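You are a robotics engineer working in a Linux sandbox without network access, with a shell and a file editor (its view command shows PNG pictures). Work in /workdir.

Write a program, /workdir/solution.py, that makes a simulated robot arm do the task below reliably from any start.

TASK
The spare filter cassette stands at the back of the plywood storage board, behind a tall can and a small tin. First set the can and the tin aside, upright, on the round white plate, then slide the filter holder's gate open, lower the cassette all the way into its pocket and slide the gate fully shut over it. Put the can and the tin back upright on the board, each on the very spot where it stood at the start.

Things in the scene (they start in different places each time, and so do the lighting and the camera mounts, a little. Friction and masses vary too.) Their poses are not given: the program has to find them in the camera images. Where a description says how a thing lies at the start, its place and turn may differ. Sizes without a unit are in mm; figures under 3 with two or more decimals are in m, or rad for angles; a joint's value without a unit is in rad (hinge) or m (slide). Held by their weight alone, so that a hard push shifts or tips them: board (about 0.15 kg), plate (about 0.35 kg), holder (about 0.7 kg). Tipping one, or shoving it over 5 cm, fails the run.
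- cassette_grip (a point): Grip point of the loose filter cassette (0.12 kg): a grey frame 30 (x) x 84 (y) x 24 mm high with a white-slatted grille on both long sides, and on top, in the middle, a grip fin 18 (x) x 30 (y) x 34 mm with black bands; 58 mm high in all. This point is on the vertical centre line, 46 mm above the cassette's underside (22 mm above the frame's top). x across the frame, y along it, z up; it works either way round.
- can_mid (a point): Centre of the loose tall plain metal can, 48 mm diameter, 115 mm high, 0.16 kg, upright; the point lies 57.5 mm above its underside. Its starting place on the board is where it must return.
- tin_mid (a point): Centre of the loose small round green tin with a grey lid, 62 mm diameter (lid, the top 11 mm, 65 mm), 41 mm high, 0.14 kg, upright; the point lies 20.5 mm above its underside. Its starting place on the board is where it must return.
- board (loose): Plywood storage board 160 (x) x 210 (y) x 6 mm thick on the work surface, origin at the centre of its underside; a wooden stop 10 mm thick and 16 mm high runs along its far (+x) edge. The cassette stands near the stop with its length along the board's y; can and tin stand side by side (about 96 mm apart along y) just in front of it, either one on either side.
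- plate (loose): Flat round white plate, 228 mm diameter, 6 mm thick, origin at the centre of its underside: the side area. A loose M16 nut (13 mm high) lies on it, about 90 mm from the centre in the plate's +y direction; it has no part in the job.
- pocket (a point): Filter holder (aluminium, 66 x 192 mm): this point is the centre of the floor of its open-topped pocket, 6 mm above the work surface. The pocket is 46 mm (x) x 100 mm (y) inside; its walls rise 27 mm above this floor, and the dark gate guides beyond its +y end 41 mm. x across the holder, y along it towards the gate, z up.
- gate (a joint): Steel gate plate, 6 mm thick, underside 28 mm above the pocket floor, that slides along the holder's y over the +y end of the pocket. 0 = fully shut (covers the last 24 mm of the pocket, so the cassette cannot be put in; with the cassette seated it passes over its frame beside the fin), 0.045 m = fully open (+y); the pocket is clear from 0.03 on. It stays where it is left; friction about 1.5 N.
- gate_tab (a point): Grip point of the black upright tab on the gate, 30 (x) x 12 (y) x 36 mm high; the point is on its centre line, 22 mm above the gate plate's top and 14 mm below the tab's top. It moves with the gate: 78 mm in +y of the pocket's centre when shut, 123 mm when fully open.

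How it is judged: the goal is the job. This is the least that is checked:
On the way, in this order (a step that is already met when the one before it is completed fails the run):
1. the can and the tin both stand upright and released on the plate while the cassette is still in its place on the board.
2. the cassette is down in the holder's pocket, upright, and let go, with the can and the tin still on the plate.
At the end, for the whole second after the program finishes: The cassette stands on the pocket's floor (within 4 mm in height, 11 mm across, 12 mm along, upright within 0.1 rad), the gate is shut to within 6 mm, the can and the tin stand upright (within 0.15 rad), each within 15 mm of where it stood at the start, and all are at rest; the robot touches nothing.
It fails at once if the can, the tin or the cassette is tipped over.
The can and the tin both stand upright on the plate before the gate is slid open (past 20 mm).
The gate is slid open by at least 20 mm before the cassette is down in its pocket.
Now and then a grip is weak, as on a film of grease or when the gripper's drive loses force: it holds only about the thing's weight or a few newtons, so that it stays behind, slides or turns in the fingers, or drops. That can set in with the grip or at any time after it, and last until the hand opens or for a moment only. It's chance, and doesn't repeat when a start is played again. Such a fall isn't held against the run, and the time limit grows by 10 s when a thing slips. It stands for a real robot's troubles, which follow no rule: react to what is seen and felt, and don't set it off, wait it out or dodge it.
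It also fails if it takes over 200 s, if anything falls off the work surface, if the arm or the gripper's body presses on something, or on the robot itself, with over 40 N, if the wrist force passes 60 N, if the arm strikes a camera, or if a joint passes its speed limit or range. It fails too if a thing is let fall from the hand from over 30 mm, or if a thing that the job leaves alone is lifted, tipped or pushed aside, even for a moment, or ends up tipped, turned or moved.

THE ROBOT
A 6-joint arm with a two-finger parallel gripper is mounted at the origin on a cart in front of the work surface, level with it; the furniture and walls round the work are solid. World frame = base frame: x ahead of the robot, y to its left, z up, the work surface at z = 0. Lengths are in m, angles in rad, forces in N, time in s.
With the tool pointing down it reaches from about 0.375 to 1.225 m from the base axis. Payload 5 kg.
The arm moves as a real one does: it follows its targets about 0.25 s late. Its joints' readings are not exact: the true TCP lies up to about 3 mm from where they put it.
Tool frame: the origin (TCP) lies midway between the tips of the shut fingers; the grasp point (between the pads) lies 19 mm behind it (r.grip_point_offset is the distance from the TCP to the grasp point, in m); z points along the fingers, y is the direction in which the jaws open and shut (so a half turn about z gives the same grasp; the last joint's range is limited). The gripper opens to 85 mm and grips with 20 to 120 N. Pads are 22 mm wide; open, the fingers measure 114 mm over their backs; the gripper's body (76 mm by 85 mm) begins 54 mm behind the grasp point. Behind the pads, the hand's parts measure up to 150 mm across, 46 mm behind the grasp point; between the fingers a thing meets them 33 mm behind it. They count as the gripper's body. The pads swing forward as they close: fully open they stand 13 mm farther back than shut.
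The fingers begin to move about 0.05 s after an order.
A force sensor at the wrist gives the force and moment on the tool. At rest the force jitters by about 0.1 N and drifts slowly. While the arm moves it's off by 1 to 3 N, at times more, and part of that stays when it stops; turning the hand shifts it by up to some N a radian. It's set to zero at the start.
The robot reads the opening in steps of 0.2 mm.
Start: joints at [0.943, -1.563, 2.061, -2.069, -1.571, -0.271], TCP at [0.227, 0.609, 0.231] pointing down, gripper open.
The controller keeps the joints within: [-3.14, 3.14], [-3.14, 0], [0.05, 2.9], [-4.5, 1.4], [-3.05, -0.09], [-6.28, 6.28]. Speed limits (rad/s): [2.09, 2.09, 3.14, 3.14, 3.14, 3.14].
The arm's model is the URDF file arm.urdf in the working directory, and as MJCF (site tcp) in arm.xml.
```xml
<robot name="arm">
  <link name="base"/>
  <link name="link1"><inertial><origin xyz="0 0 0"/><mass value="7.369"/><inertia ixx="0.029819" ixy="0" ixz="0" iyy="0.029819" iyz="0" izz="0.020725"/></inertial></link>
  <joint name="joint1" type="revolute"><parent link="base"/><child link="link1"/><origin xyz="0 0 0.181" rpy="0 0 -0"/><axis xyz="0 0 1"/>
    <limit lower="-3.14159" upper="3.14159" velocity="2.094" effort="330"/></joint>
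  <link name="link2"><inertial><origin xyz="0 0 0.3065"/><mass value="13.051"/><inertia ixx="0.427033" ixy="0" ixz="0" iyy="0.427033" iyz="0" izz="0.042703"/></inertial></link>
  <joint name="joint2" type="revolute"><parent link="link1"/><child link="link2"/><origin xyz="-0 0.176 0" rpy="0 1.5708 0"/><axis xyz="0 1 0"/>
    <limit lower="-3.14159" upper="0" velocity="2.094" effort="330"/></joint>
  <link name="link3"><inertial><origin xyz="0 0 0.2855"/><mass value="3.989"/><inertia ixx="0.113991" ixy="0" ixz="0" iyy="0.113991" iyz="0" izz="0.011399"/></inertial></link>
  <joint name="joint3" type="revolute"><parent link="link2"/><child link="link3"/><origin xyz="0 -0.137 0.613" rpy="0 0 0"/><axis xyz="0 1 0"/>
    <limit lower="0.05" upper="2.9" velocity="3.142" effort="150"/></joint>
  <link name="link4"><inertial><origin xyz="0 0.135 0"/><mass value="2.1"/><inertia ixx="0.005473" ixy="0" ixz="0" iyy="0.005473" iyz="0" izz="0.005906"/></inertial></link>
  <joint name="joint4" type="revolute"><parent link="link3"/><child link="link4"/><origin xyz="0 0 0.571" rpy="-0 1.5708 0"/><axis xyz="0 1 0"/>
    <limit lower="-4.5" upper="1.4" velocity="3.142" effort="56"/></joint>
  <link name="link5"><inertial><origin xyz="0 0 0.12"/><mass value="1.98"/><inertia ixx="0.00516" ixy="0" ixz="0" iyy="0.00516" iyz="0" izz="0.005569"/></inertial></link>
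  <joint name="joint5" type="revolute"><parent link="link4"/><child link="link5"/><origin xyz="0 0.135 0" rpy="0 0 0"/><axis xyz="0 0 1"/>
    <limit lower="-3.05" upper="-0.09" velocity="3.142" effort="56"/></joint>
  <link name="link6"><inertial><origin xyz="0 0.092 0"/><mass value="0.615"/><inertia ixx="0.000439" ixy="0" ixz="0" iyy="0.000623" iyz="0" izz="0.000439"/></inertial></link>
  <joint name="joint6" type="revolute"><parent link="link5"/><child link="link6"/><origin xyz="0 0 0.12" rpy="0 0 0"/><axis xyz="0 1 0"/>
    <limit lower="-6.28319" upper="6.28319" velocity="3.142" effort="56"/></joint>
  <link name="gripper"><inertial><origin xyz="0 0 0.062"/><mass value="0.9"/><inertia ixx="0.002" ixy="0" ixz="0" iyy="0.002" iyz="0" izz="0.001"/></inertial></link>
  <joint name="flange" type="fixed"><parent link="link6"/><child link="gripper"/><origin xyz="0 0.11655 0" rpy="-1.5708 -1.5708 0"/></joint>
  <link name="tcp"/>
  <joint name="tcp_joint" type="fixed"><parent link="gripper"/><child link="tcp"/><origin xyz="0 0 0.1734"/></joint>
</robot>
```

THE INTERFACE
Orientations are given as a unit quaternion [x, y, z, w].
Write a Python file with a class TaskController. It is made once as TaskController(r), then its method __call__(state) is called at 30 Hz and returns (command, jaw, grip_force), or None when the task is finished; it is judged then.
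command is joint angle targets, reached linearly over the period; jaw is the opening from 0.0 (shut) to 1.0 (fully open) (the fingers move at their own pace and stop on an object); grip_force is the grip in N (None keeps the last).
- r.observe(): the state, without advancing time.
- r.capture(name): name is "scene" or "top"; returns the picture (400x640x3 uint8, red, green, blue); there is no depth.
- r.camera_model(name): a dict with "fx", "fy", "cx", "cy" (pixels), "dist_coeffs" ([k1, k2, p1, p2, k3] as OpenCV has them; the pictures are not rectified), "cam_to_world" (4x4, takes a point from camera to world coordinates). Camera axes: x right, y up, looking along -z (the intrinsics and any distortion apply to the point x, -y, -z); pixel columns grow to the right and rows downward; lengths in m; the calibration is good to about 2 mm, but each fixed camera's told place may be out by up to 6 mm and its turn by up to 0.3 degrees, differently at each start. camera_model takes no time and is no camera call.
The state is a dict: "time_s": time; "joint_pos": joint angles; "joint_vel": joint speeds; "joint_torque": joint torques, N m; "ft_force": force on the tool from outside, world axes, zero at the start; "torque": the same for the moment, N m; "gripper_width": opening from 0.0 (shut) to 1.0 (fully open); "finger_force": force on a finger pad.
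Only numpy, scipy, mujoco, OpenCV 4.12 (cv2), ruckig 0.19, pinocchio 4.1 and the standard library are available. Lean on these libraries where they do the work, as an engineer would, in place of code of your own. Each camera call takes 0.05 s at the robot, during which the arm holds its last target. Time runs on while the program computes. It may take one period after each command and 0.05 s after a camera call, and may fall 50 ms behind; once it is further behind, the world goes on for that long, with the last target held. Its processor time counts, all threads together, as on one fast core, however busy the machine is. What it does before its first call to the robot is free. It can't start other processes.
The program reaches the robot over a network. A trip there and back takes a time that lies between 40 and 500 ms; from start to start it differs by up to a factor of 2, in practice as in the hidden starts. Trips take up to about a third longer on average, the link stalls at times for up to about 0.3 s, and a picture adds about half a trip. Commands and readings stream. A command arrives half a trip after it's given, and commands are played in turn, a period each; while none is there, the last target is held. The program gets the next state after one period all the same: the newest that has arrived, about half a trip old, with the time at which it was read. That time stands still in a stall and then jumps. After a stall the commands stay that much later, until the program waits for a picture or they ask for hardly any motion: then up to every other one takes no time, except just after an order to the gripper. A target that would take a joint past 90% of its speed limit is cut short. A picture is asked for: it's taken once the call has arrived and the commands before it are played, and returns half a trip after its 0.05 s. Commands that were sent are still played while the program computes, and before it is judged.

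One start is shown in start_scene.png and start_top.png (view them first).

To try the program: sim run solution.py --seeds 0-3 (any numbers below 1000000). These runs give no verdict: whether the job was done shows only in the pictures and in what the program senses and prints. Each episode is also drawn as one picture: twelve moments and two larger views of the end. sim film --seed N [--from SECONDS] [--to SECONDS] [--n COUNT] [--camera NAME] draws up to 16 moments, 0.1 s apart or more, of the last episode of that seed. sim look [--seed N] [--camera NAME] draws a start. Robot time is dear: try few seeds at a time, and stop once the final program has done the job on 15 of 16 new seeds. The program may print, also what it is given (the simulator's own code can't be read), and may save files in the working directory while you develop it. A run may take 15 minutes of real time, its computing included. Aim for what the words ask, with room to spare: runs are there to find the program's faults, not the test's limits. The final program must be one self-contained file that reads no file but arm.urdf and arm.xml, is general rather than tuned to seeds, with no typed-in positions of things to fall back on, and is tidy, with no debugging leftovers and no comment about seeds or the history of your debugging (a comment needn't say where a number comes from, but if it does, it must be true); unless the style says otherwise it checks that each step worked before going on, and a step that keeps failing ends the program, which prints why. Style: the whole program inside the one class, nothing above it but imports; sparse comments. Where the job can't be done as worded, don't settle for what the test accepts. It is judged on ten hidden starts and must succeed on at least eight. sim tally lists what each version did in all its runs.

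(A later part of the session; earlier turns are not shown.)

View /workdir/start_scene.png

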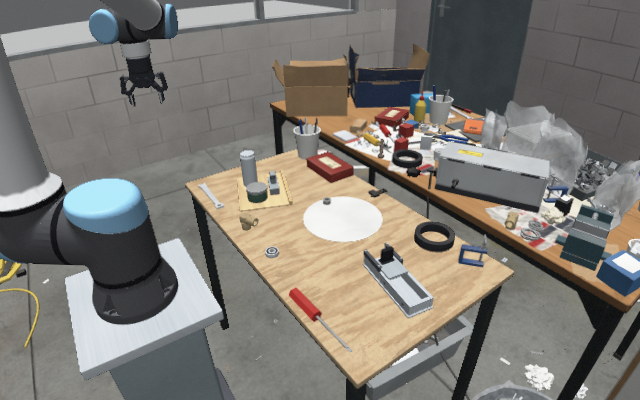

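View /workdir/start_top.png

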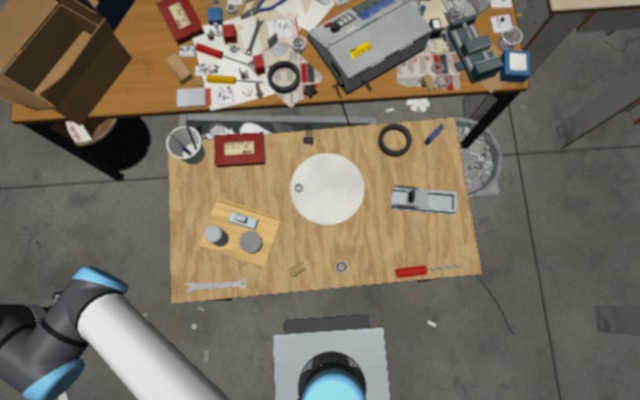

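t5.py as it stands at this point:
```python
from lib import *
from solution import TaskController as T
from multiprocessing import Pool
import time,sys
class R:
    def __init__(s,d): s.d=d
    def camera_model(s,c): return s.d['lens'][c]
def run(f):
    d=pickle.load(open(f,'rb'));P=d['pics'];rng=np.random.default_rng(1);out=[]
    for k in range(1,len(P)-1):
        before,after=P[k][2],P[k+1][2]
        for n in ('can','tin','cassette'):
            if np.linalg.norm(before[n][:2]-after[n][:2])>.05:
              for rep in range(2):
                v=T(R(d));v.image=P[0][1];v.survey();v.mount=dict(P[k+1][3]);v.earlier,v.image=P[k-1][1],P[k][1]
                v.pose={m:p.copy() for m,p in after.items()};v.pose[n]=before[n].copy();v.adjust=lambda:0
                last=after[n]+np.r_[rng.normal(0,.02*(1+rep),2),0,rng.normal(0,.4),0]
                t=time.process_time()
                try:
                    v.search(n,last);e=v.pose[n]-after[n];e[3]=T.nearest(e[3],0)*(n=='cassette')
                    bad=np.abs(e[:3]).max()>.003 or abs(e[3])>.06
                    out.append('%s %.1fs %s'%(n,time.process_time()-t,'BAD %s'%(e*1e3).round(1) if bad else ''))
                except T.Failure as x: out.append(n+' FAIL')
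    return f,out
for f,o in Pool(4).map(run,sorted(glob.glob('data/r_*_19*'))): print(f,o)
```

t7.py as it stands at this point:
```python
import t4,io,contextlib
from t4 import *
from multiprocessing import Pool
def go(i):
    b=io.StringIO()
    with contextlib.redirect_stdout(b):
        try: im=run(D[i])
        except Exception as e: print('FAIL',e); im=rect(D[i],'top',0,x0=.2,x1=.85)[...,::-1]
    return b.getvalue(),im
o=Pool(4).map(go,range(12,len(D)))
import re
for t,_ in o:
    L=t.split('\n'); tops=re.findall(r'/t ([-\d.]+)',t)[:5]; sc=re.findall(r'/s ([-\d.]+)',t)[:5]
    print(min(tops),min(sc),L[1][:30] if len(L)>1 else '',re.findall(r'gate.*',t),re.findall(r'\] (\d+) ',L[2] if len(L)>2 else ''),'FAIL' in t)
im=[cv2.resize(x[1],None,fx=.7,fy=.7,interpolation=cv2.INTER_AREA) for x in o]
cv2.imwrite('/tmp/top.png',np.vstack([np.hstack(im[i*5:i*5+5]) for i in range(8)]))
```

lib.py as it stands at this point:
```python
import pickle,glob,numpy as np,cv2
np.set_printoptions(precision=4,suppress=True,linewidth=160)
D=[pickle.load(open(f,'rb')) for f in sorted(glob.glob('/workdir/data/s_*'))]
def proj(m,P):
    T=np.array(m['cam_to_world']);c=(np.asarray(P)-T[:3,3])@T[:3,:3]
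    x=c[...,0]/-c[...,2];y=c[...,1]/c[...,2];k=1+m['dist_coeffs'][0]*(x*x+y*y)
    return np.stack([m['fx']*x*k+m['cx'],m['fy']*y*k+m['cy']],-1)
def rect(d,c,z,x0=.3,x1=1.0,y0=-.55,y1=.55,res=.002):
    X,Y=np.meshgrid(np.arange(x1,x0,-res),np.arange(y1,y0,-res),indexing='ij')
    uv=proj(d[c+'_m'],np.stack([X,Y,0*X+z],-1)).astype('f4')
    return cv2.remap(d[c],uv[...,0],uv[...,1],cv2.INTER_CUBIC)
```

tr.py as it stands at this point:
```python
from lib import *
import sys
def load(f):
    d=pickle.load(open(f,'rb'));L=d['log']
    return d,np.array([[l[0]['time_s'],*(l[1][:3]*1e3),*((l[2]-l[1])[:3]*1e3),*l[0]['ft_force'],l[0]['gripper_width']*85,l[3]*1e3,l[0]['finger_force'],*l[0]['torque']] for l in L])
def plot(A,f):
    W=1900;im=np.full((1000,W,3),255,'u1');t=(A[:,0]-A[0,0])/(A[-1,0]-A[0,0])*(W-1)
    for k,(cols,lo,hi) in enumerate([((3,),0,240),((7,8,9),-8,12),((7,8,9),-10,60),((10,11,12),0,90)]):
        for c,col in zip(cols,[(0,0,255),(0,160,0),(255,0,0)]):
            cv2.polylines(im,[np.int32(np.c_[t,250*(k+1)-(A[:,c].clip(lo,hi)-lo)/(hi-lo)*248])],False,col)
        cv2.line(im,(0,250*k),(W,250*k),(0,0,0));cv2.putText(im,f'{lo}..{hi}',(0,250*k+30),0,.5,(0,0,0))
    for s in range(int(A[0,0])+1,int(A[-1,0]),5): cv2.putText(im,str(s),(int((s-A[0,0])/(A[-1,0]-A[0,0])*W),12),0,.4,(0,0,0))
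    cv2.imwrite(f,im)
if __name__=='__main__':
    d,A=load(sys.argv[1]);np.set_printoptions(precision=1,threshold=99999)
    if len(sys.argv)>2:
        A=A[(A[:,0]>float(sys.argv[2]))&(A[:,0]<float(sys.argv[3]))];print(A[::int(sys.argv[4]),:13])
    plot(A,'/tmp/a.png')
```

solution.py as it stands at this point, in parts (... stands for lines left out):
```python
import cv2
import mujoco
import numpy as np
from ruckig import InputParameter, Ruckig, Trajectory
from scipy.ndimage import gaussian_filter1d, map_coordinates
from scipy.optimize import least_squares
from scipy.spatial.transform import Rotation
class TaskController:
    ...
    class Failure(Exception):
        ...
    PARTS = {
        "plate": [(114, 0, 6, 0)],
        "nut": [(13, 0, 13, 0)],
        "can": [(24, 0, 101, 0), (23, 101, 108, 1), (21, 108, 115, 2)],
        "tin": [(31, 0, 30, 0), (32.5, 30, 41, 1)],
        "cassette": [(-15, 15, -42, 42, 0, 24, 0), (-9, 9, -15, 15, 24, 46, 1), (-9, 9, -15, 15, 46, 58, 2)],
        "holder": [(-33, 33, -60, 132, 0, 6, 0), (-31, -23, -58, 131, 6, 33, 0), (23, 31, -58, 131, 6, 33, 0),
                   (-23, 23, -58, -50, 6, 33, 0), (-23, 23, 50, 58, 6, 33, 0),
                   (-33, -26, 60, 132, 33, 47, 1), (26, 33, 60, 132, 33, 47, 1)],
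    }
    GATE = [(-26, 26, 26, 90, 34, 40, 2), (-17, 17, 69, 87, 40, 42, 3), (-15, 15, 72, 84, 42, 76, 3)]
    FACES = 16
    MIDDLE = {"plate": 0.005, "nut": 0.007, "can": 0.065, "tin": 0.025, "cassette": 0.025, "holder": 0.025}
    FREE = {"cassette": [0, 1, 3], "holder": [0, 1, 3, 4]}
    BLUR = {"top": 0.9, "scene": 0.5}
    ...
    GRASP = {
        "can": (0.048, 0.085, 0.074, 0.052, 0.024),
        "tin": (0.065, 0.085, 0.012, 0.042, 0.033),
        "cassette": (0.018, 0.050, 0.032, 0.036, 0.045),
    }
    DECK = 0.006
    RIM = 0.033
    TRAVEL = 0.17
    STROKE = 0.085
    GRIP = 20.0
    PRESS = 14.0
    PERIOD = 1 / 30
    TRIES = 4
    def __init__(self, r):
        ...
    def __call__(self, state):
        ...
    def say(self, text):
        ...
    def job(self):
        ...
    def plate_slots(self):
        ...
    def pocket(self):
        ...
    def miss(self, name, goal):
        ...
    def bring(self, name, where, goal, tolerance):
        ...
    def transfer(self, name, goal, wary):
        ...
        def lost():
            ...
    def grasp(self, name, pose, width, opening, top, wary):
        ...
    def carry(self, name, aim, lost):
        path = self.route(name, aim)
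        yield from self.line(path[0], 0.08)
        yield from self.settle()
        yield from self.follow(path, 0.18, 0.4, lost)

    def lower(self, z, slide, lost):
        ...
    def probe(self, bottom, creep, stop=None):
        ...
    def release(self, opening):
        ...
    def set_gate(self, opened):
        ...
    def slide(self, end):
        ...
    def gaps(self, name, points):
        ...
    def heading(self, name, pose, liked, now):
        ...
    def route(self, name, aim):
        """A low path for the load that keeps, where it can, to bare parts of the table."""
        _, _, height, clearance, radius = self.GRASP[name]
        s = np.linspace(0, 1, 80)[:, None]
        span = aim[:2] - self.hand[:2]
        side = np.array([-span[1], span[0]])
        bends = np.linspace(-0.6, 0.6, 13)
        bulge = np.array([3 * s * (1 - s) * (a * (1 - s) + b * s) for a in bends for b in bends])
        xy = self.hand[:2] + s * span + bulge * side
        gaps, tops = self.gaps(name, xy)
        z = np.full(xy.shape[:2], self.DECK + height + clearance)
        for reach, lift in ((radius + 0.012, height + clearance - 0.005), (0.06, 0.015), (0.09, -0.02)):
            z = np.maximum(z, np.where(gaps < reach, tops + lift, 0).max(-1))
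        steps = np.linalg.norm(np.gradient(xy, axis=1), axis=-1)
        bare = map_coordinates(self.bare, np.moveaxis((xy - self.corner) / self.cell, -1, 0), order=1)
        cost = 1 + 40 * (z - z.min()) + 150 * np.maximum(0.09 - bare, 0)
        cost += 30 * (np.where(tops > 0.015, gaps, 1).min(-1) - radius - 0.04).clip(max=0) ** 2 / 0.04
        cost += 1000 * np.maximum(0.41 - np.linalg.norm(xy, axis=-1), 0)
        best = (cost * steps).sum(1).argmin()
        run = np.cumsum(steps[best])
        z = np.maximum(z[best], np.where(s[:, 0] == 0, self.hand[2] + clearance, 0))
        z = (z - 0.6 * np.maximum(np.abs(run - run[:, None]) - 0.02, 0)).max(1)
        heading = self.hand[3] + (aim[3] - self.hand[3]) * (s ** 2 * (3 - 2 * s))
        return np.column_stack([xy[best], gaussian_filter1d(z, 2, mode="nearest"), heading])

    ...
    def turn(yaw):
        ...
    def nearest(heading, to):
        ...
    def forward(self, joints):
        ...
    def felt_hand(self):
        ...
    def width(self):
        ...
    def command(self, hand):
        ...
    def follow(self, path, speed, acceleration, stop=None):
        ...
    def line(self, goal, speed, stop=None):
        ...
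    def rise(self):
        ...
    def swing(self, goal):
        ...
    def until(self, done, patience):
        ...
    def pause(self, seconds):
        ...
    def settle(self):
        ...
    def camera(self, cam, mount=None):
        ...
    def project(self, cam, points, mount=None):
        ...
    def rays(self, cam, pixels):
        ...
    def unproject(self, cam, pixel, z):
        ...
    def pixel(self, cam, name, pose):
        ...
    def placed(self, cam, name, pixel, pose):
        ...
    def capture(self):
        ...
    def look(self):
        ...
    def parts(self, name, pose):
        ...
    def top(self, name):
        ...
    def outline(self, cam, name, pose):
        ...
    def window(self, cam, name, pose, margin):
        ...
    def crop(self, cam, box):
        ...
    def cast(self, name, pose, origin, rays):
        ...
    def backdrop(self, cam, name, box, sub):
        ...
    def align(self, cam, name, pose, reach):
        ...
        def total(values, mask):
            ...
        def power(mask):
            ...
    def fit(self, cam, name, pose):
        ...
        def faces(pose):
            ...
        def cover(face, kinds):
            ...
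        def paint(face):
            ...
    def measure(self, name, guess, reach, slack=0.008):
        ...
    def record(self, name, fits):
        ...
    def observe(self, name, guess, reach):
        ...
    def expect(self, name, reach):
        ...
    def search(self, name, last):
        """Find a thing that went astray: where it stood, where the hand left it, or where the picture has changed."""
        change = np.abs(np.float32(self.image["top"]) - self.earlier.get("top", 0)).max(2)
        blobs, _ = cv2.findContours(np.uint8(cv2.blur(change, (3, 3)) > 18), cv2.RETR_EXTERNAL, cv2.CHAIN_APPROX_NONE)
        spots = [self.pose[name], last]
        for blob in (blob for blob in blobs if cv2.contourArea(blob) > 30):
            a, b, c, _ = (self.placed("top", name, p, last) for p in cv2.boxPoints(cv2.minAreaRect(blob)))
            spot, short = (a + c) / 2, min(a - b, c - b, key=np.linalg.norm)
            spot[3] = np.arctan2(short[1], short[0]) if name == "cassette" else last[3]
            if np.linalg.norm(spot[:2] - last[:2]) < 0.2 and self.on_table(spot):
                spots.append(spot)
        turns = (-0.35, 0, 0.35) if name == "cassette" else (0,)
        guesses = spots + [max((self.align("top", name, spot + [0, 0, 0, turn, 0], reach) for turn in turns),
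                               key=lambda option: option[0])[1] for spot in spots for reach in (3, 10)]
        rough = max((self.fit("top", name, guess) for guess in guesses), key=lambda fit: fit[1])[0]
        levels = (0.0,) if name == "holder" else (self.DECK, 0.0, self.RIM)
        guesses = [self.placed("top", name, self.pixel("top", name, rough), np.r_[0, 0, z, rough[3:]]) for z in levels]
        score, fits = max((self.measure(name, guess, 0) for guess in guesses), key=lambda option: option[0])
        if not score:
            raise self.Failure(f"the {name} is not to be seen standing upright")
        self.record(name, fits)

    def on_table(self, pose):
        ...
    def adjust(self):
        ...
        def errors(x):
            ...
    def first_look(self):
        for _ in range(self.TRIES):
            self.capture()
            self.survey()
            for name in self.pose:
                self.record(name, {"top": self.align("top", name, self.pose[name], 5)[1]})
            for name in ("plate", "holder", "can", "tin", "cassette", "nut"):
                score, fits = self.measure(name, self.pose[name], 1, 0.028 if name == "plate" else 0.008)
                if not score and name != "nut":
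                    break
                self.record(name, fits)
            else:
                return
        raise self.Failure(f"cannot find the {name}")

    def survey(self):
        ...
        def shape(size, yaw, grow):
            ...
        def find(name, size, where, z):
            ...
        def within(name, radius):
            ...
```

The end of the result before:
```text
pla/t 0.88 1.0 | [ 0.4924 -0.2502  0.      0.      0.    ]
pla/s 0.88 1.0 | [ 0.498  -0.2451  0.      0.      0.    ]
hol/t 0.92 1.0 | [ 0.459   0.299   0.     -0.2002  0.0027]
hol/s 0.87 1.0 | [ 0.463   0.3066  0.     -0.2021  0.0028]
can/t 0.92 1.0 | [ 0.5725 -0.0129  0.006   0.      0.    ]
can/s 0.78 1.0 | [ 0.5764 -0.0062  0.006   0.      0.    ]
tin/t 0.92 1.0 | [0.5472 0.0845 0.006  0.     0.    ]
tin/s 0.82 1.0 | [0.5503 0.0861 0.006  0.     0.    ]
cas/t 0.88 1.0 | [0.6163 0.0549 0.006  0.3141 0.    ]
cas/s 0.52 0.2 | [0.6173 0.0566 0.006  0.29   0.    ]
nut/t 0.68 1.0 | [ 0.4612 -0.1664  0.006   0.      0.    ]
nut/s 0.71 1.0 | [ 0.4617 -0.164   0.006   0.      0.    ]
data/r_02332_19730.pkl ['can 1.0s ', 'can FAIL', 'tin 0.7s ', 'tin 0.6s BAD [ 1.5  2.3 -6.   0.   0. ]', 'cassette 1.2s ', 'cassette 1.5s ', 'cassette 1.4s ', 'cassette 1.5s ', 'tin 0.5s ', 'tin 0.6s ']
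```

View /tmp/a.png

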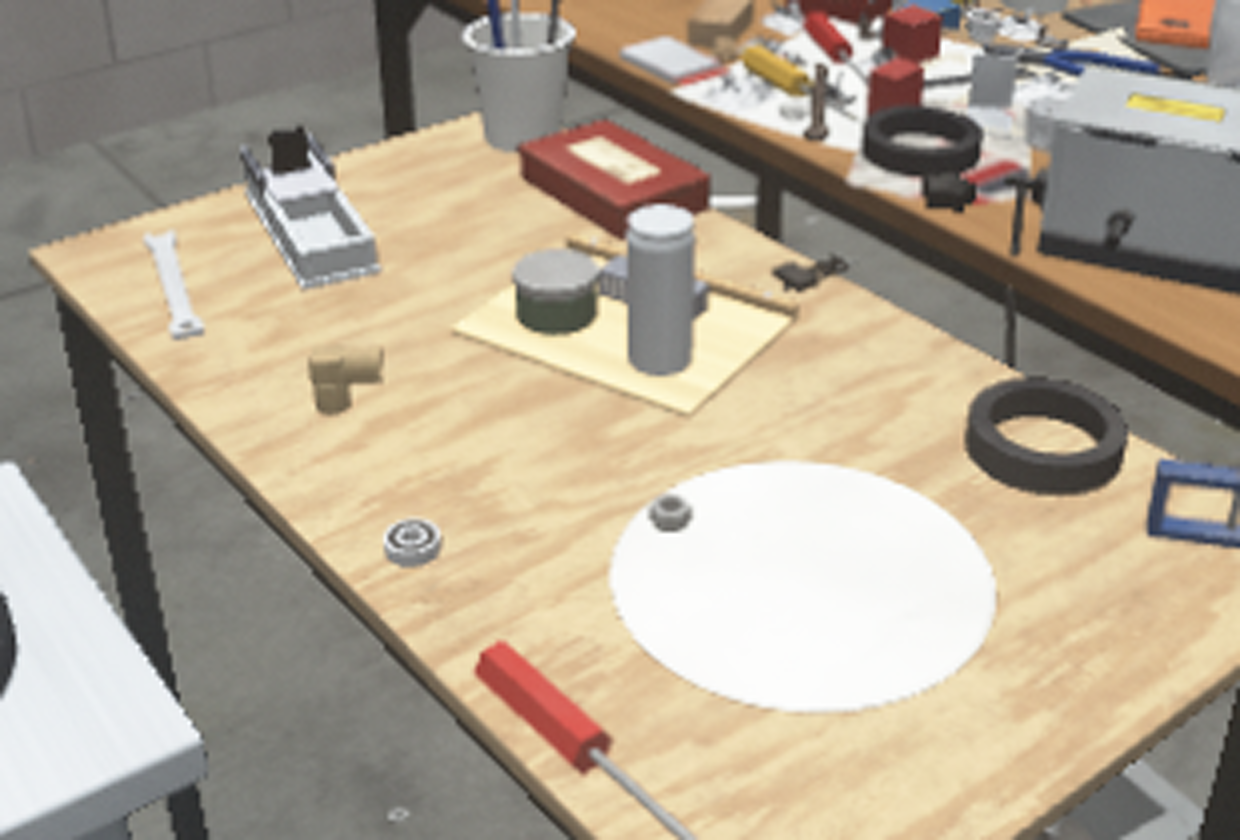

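```bash
cd /workdir; sed -i 's/0.028 if name == "plate" else 0.008/0.028 if name == "plate" else 0.014/; s/for reach in (3, 10)\]/for reach in (3, 6, 10)]/; s/cv2.contourArea(blob) > 30/cv2.contourArea(blob) > 15/' solution.py; OMP_NUM_THREADS=1 python t5.py | grep -o "[a-z]* [0-9.]*s BAD[^']*\|[a-z]* FAIL"; OMP_NUM_THREADS=1 python t7.py | cut -c1-34 | sort | awk '{print $4,$5,$6,$7,$8,$9}' | sort | uniq -c
cat > inject.py <<'E'

_Dev = TaskController
class TaskController(_Dev):
    def __init__(s, r):
        super().__init__(r); s.rng=np.random.default_rng(int(s.tag[:5])); s.tick=None; s.count={}
    def carry(s,name,aim,lost):
        n=s.count[name]=s.count.get(name,0)+1; s.tick=None; s.w=s.width(); s.nm=name
        if name=='can' and n in (1,3): s.tick=-int(s.rng.integers(50,100)); s.len=7
        if name!='can' and n==1: s.tick=-int(s.rng.integers(25,45)); s.len=1
        yield from super().carry(name,aim,lost)
    def __call__(s, st):
        o=super().__call__(st)
        if o and s.tick is not None:
            s.tick+=1; k=s.tick
            if k==0: s.say(f'INJECT {s.len} {s.nm} at {s.hand.round(3)}')
            if 0<=k<s.len and o[1]==0: o=(o[0],(s.w+.002)/.085,o[2])
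        return o
E
cat solution.py devtail.py inject.py > dev.py; time sim run dev.py --seeds 12-15
```

```text
can FAIL
tin 0.9s BAD [ 1.5  2.3 -6.   0.   0. ]
tin 0.8s BAD [ 0.8  1.5 -6.   0.   0. ]
cassette FAIL
cassette FAIL
      1 [2, 2, 1, 2, 2, 2]
      3 [2, 2, 2, 1, 2, 2]
     14 [2, 2, 2, 2, 1, 2]
     22 [2, 2, 2, 2, 2, 2]
seed 12: ran (163.78 s, 5.26 s of it while the program computed)
  peaks (forces smoothed over 0.04 s; joint_speed as a share of its limit): {'wrist_N': 33.54, 'joint_speed': 0.68}
  printed:
      11.0 s  INJECT 7 can at [ 0.46  -0.021  0.132 -0.485]
          short 52.0
      11.5 s  the can slipped out of the fingers
          m can 1.65 [0.94, 0.83] {'top': [0.1, 0.0, 0.0, 0.0, 0.0], 'scene': [-2.6, -5.8, 0.0, 0.0, 0.0]}
          m can 1.78 [0.95, 0.85] {'top': [0.1, 0.0, 0.0, 0.0, 0.0], 'scene': [0.0, 0.7, 0.0, 0.0, 0.0]}
          m can 0.50 [0.93, 0.54] {'top': [0.0, 0.0, 0.0, 0.0, 0.0]}
      13.5 s  can is 294 mm from where it belongs
          short -0.0
      37.0 s  can on the plate, 2.6 mm from the aim
      45.5 s  INJECT 1 tin at [ 0.513 -0.272  0.079 -1.571]
          short 8.1
      55.1 s  the tin has slid in the fingers (8 mm at set-down)
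          m tin 1.76 [0.91, 0.86] {'top': [-0.0, 0.1, 0.0, 0.0, 0.0], 'scene': [0.3, -0.3, 0.0, 0.0, 0.0]}
          m tin 1.76 [0.92, 0.85] {'top': [-0.1, 0.0, 0.0, 0.0, 0.0], 'scene': [0.2, 0.3, 0.0, 0.0, 0.0]}
          m tin 0.50 [0.9, 0.43] {'top': [-0.4, -0.4, 0.0, 0.0, 0.0]}
      58.8 s  tin on the plate, 2.5 mm from the aim
      72.0 s  gate open at 41.3 mm
      80.6 s  INJECT 1 cassette at [ 0.568 -0.229  0.074 -0.039]
          short 10.0
      87.4 s  the cassette has slid in the fingers (10 mm at set-down)
          m cassette 1.42 [0.76, 0.67] {'top': [-0.0, -0.1, 0.0, -0.1, 0.0], 'scene': [-0.4, -0.1, 0.0, -0.3, 0.0]}
          m cassette 1.27 [0.76, 0.66] {'top': [-0.7, -0.1, 0.0, -0.2, 0.0], 'scene': [2.8, 6.3, 0.0, 0.1, 0.0]}
          m cassette 0.00 [0.75, 0.31] {'top': [0.1, -0.2, 0.0, 0.1, 0.0]}
      90.3 s  cassette in the pocket, 1.7 mm from the aim
     103.8 s  gate shut at -0.4 mm
          short 0.3
     126.6 s  tin back on its spot, 0.8 mm from the aim
     135.2 s  INJECT 7 can at [ 0.508  0.182  0.132 -0.083]
          short 52.0
     135.8 s  the can slipped out of the fingers
          m can 1.71 [0.89, 0.84] {'top': [-0.1, -0.1, 0.0, 0.0, 0.0], 'scene': [-0.2, 0.7, 0.0, 0.0, 0.0]}
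          m can 1.56 [0.87, 0.82] {'top': [-1.3, -0.8, 0.0, 0.0, 0.0], 'scene': [1.2, 5.5, 0.0, 0.0, 0.0]}
          m can 0.50 [0.88, 0.63] {'top': [0.3, 0.2, 0.0, 0.0, 0.0]}
     137.6 s  can is 384 mm from where it belongs
          short 0.5
     161.5 s  can back on its spot, 1.3 mm from the aim
     161.5 s  job done
    log 26864_20365
seed 13: ran (15.97 s, 1.85 s of it while the program computed)
  peaks (forces smoothed over 0.04 s; joint_speed as a share of its limit): {'wrist_N': 4.65, 'joint_speed': 0.63}
  printed:
      10.7 s  INJECT 7 can at [ 0.501 -0.263  0.168 -0.069]
          short 83.9
      11.2 s  the can slipped out of the fingers
          m can 0.00 [0.68, -0.37] {'top': [-0.1, 0.0, 0.0, 0.0, 0.0]}
          m can 0.00 [0.67, -0.09] {'top': [-0.4, 0.0, 0.0, 0.0, 0.0]}
          m can 0.00 [0.67, 0.24] {'top': [-0.9, -0.0, 0.0, 0.0, 0.0]}
      13.2 s  giving up: the can is not to be seen standing upright
    log 17443_20366
seed 14: ran (16.13 s, 2.36 s of it while the program computed)
  peaks (forces smoothed over 0.04 s; joint_speed as a share of its limit): {'wrist_N': 4.93, 'joint_speed': 0.66}
  printed:
      10.9 s  INJECT 7 can at [ 0.427  0.108  0.132 -0.344]
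          short 52.0
      11.5 s  the can slipped out of the fingers
          m can 0.00 [0.68, -0.2] {'top': [0.1, 0.1, 0.0, 0.0, 0.0]}
          m can 0.00 [0.68, -0.2] {'top': [0.4, 0.4, 0.0, 0.0, 0.0]}
          m can 0.00 [0.68, -0.52] {'top': [0.0, 0.1, 0.0, 0.0, 0.0]}
      13.5 s  giving up: the can is not to be seen standing upright
    log 73542_20365
seed 15: ran (16.0 s, 2.89 s of it while the program computed)
  peaks (forces smoothed over 0.04 s; joint_speed as a share of its limit): {'wrist_N': 3.59, 'joint_speed': 0.58}
  printed:
      11.2 s  INJECT 7 can at [ 0.583  0.048  0.178 -0.   ]
          short 105.0
      11.8 s  the can slipped out of the fingers
          m can 0.00 [0.64, -0.09] {'top': [0.8, 0.2, 0.0, 0.0, 0.0]}
          m can 0.00 [0.64, -0.16] {'top': [1.5, 0.4, 0.0, 0.0, 0.0]}
          m can 0.00 [0.62, -0.15] {'top': [-0.1, -0.1, 0.0, 0.0, 0.0]}
      13.4 s  giving up: the can is not to be seen standing upright
    log 68084_20366
seed 12 drawn, picture: /workdir/pics/film_70_12.png
seed 13 drawn, picture: /workdir/pics/film_70_13.png
seed 14 drawn, picture: /workdir/pics/film_70_14.png
seed 15 drawn, picture: /workdir/pics/film_70_15.png
4 run

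real	3m28.509s
user	0m0.046s
sys	0m0.004s
```

```bash
cd /workdir; python - <<'E'
from lib import *
import glob
rows=[]
for t in ('17443_20366','73542_20365','68084_20366'):
    d=pickle.load(open(glob.glob(f'data/r_{t}*')[0],'rb'))
    rows.append(np.hstack([cv2.resize(d['pics'][k][1][c][110:340,160:490,::-1],None,fx=1.8,fy=1.8,interpolation=cv2.INTER_CUBIC) for k,c in ((0,'top'),(1,'top'),(1,'scene'))]))
cv2.imwrite('/tmp/b.png',np.vstack(rows))
E
python tr.py data/r_73542_20365.pkl 10.6 12.4 2; sim film --seed 14 --from 10.8 --to 12.3 --n 16
```

View /tmp/b.png

```text
[[ 10.6 430.9 163.2 132.   26.8  70.5   0.1   0.1   0.1  -0.8  47.2   0.   21.4]
 [ 10.7 429.  152.  132.   25.3  75.    0.2   0.6   0.7  -1.6  47.2   0.   21.4]
 [ 10.7 427.8 140.8 132.   21.5  75.2   0.2   0.8   0.3  -2.3  47.2   0.   21.4]
 [ 10.8 427.1 129.7 132.   17.8  76.1   0.2   1.4  -0.2  -1.2  47.2   0.   21.4]
 [ 10.9 427.  118.6 132.   14.1  76.5   0.2   0.7   1.1  -2.1  47.2   0.   21.4]
 [ 10.9 427.4 107.7 132.   10.2  76.6   0.2  -0.4   1.1  -1.1  47.2   0.   21.4]
 [ 11.  428.3  96.8 132.    6.5  76.5   0.2   1.1   1.4  -1.   47.2   0.   21.4]
 [ 11.1 429.6  86.1 132.    2.6  74.8   0.2   1.2  -0.2  -0.   47.2   0.   21.4]
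 [ 11.1 431.2  75.5 132.   -0.8  74.3   0.1   0.1   0.6  -0.2  47.2   0.   21.4]
 [ 11.2 433.3  65.  132.   -3.9  73.8   0.1   0.3   0.2  -0.6  48.9   0.    0. ]
 [ 11.2 435.7  54.6 132.   -6.8  77.3   0.1   0.3  -0.2  -0.2  49.1   0.    0. ]
 [ 11.3 438.4  44.4 132.   -9.7  72.5   0.1   0.3   0.1   1.4  49.1   0.    0. ]
 [ 11.4 441.3  34.2 132.  -12.3  73.2   0.1  -0.4   0.3   1.3  49.1   0.    0. ]
 [ 11.5 444.5  24.1 132.  -14.7  72.6   0.   -0.7   0.2  -0.6  42.2   0.    0. ]
 [ 11.5 444.5  24.1 135.4 -13.2  60.6  -3.4  -1.7  -0.7  -0.3  31.    0.    0. ]
 [ 11.6 444.5  24.1 138.2 -11.8  51.4  -6.1   0.4   1.1  -0.2  22.3   0.    0. ]
 [ 11.7 444.5  24.1 144.7 -10.4  43.6 -12.7   0.6   1.4   0.3  14.8   0.    0. ]
 [ 11.7 444.5  24.1 153.4  -7.2  29.4 -21.5  -0.3  -0.4   0.7   1.4   0.    0. ]
 [ 11.8 444.5  24.1 161.9  -4.8  19.6 -29.6   1.2  -0.8   0.1   0.    0.    0. ]
 [ 11.9 444.5  24.1 167.7  -3.3  13.8 -34.8   0.6   0.3  -0.9   0.    0.    0. ]
 [ 11.9 444.5  24.1 169.8  -1.8   7.4 -34.9   0.    0.1  -0.9   0.    0.    0. ]
 [ 12.  444.5  24.1 170.   -1.4   5.7 -33.8   0.1  -0.5  -1.    0.    0.    0. ]
 [ 12.1 444.7  24.7 170.1  -0.9   2.2 -28.5  -0.5  -0.2  -0.9   0.   85.    0. ]
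 [ 12.1 446.2  29.2 170.6  -2.   -3.6 -22.3  -0.4   0.1  -0.7   0.   85.    0. ]
 [ 12.2 449.6  40.5 171.9  -5.2 -15.6 -17.2   0.3   0.1  -0.1   0.   85.    0. ]
 [ 12.3 454.7  59.3 174.  -10.  -34.9 -13.3   0.1   0.3   0.4   0.   85.    0. ]
 [ 12.3 460.2  85.9 176.9 -15.5 -61.6 -13.7   0.    0.5   0.5   4.7  85.    0. ]]
picture: /workdir/pics/part_1_14.png
```

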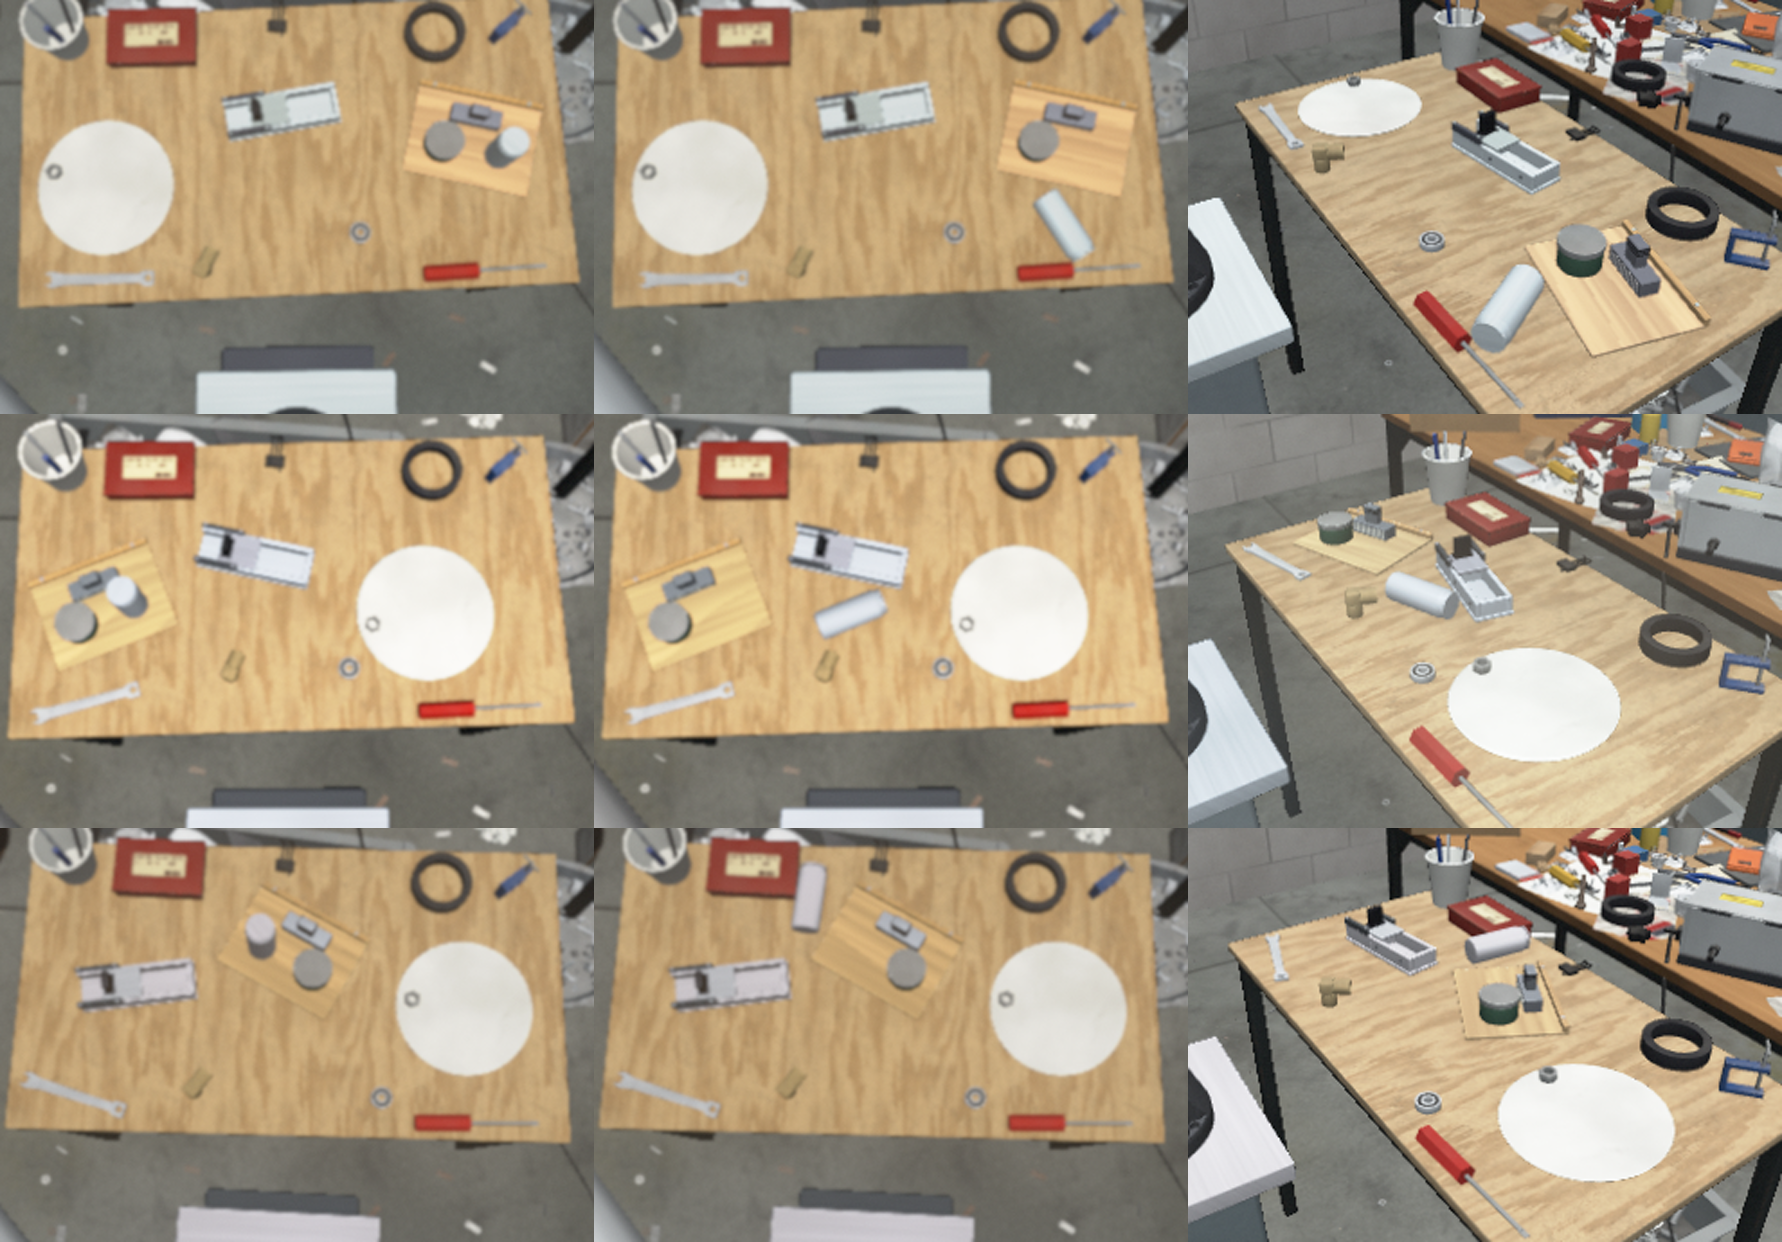

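```bash
cd /workdir; python - <<'E'
s=open('solution.py').read()
def rep(a,b):
    global s
    assert s.count(a)==1,(s.count(a),a)
    s=s.replace(a,b)
def between(a,b,new):
    global s
    i=s.index(a);j=s.index(b,i);s=s[:i]+new+s[j:]
between("        side = np.array([-span[1], span[0]])","        gaps, tops = self.gaps(name, xy)",'''        side = np.array([-span[1], span[0]]) / max(np.linalg.norm(span), 0.2)
        handles = [a * span + b * side for a in (0, 1 / 3) for b in np.linspace(-0.25, 0.25, 11)]
        xy = self.hand[:2] + np.array([3 * s * (1 - s) * ((1 - s) * p + s * (span - q)) + s ** 3 * span
                                       for p in handles for q in handles])
''')
between("        cost = 1 + 40","        best = (cost",'''        room = np.where(tops > 0.015, gaps, 1).min(-1) - radius
        cost = 1 + 40 * (z - z.min()) + 80 * np.maximum(0.09 - bare, 0) + 12 * np.clip(1 - room / 0.04, 0, 1.2) ** 2
        cost += 1000 * np.maximum(0.40 - np.linalg.norm(xy, axis=-1), 0)
''')
rep("yield from self.follow(path, 0.18, 0.4, lost)","yield from self.follow(path, 0.13 if name == \"can\" else 0.18, 0.4, lost)")
rep("heading = self.hand[3] + (aim[3] - self.hand[3]) * (s ** 2 * (3 - 2 * s))","heading = self.hand[3] + (aim[3] - self.hand[3]) * (run - run[0]) / max(run[-1] - run[0], 1e-9)")
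open('solution.py','w').write(s)
E
OMP_NUM_THREADS=1 python t7.py | sed 's/.*nut//' | paste - - ; sed -n '/def route/,/# ---- Motion/p' solution.py
```

View /tmp/top.png

```text
 90'] ['58', '88', '64', '48', '58'] False	 88'] ['58', '48', '64', '48', '58'] False
 86'] ['58', '67', '64', '48', '58'] False	 86'] ['94', '67', '78', '48', '58'] False
 89'] ['58', '67', '64', '48', '58'] False	 88'] ['58', '48', '152', '48', '58'] False
 87'] ['111', '67', '64', '48', '58'] False	 88'] ['58', '67', '64', '48', '58'] False
 92'] ['58', '67', '64', '48', '58'] False	 90'] ['58', '67', '64', '48', '58'] False
 92'] ['58', '48', '152', '48', '58'] False	 86'] ['58', '67', '64', '48', '58'] False
 89'] ['58', '48', '64', '48', '58'] False	 90'] ['58', '67', '77', '48', '58'] False
 87'] ['58', '67', '64', '48', '58'] False	 90'] ['58', '67', '64', '48', '58'] False
 90'] ['58', '67', '64', '48', '58'] False	 92'] ['94', '67', '64', '48', '58'] False
 90'] ['58', '67', '88', '48', '58'] False	 92'] ['58', '48', '64', '48', '58'] False
 91'] ['58', '67', '78', '48', '58'] False	 92'] ['58', '67', '78', '48', '58'] False
 90'] ['58', '67', '78', '48', '58'] False	 90'] ['58', '67', '78', '48', '58'] False
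 88'] ['58', '48', '152', '48', '58'] False	 89'] ['58', '67', '78', '48', '58'] False
 91'] ['58', '67', '78', '48', '58'] False	 88'] ['77', '67', '69', '48', '58'] False
 94'] ['58', '67', '78', '48', '58'] False	 87'] ['58', '67', '64', '48', '58'] False
 86'] ['58', '67', '64', '48', '58'] False	 90'] ['58', '67', '64', '48', '58'] False
 87'] ['77', '67', '78', '48', '58'] False	 93'] ['58', '67', '78', '48', '58'] False
 90'] ['94', '67', '64', '48', '58'] False	 91'] ['58', '48', '64', '48', '58'] False
 88'] ['58', '67', '78', '48', '58'] False	 86'] ['58', '67', '64', '48', '58'] False
 94'] ['58', '67', '64', '48', '58'] False	 86'] ['58', '67', '78', '48', '58'] False
    def route(self, name, aim):
        """A low path for the load that keeps, where it can, to bare parts of the table."""
        _, _, height, clearance, radius = self.GRASP[name]
        s = np.linspace(0, 1, 80)[:, None]
        span = aim[:2] - self.hand[:2]
        side = np.array([-span[1], span[0]]) / max(np.linalg.norm(span), 0.2)
        handles = [a * span + b * side for a in (0, 1 / 3) for b in np.linspace(-0.25, 0.25, 11)]
        xy = self.hand[:2] + np.array([3 * s * (1 - s) * ((1 - s) * p + s * (span - q)) + s ** 3 * span
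                                       for p in handles for q in handles])
        gaps, tops = self.gaps(name, xy)
        z = np.full(xy.shape[:2], self.DECK + height + clearance)
        for reach, lift in ((radius + 0.012, height + clearance - 0.005), (0.06, 0.015), (0.09, -0.02)):
            z = np.maximum(z, np.where(gaps < reach, tops + lift, 0).max(-1))
        steps = np.linalg.norm(np.gradient(xy, axis=1), axis=-1)
        bare = map_coordinates(self.bare, np.moveaxis((xy - self.corner) / self.cell, -1, 0), order=1)
        room = np.where(tops > 0.015, gaps, 1).min(-1) - radius
        cost = 1 + 40 * (z - z.min()) + 80 * np.maximum(0.09 - bare, 0) + 12 * np.clip(1 - room / 0.04, 0, 1.2) ** 2
        cost += 1000 * np.maximum(0.40 - np.linalg.norm(xy, axis=-1), 0)
        best = (cost * steps).sum(1).argmin()
        run = np.cumsum(steps[best])
        z = np.maximum(z[best], np.where(s[:, 0] == 0, self.hand[2] + clearance, 0))
        z = (z - 0.6 * np.maximum(np.abs(run - run[:, None]) - 0.02, 0)).max(1)
        heading = self.hand[3] + (aim[3] - self.hand[3]) * (run - run[0]) / max(run[-1] - run[0], 1e-9)
        return np.column_stack([xy[best], gaussian_filter1d(z, 2, mode="nearest"), heading])

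    # ---- Motion
```

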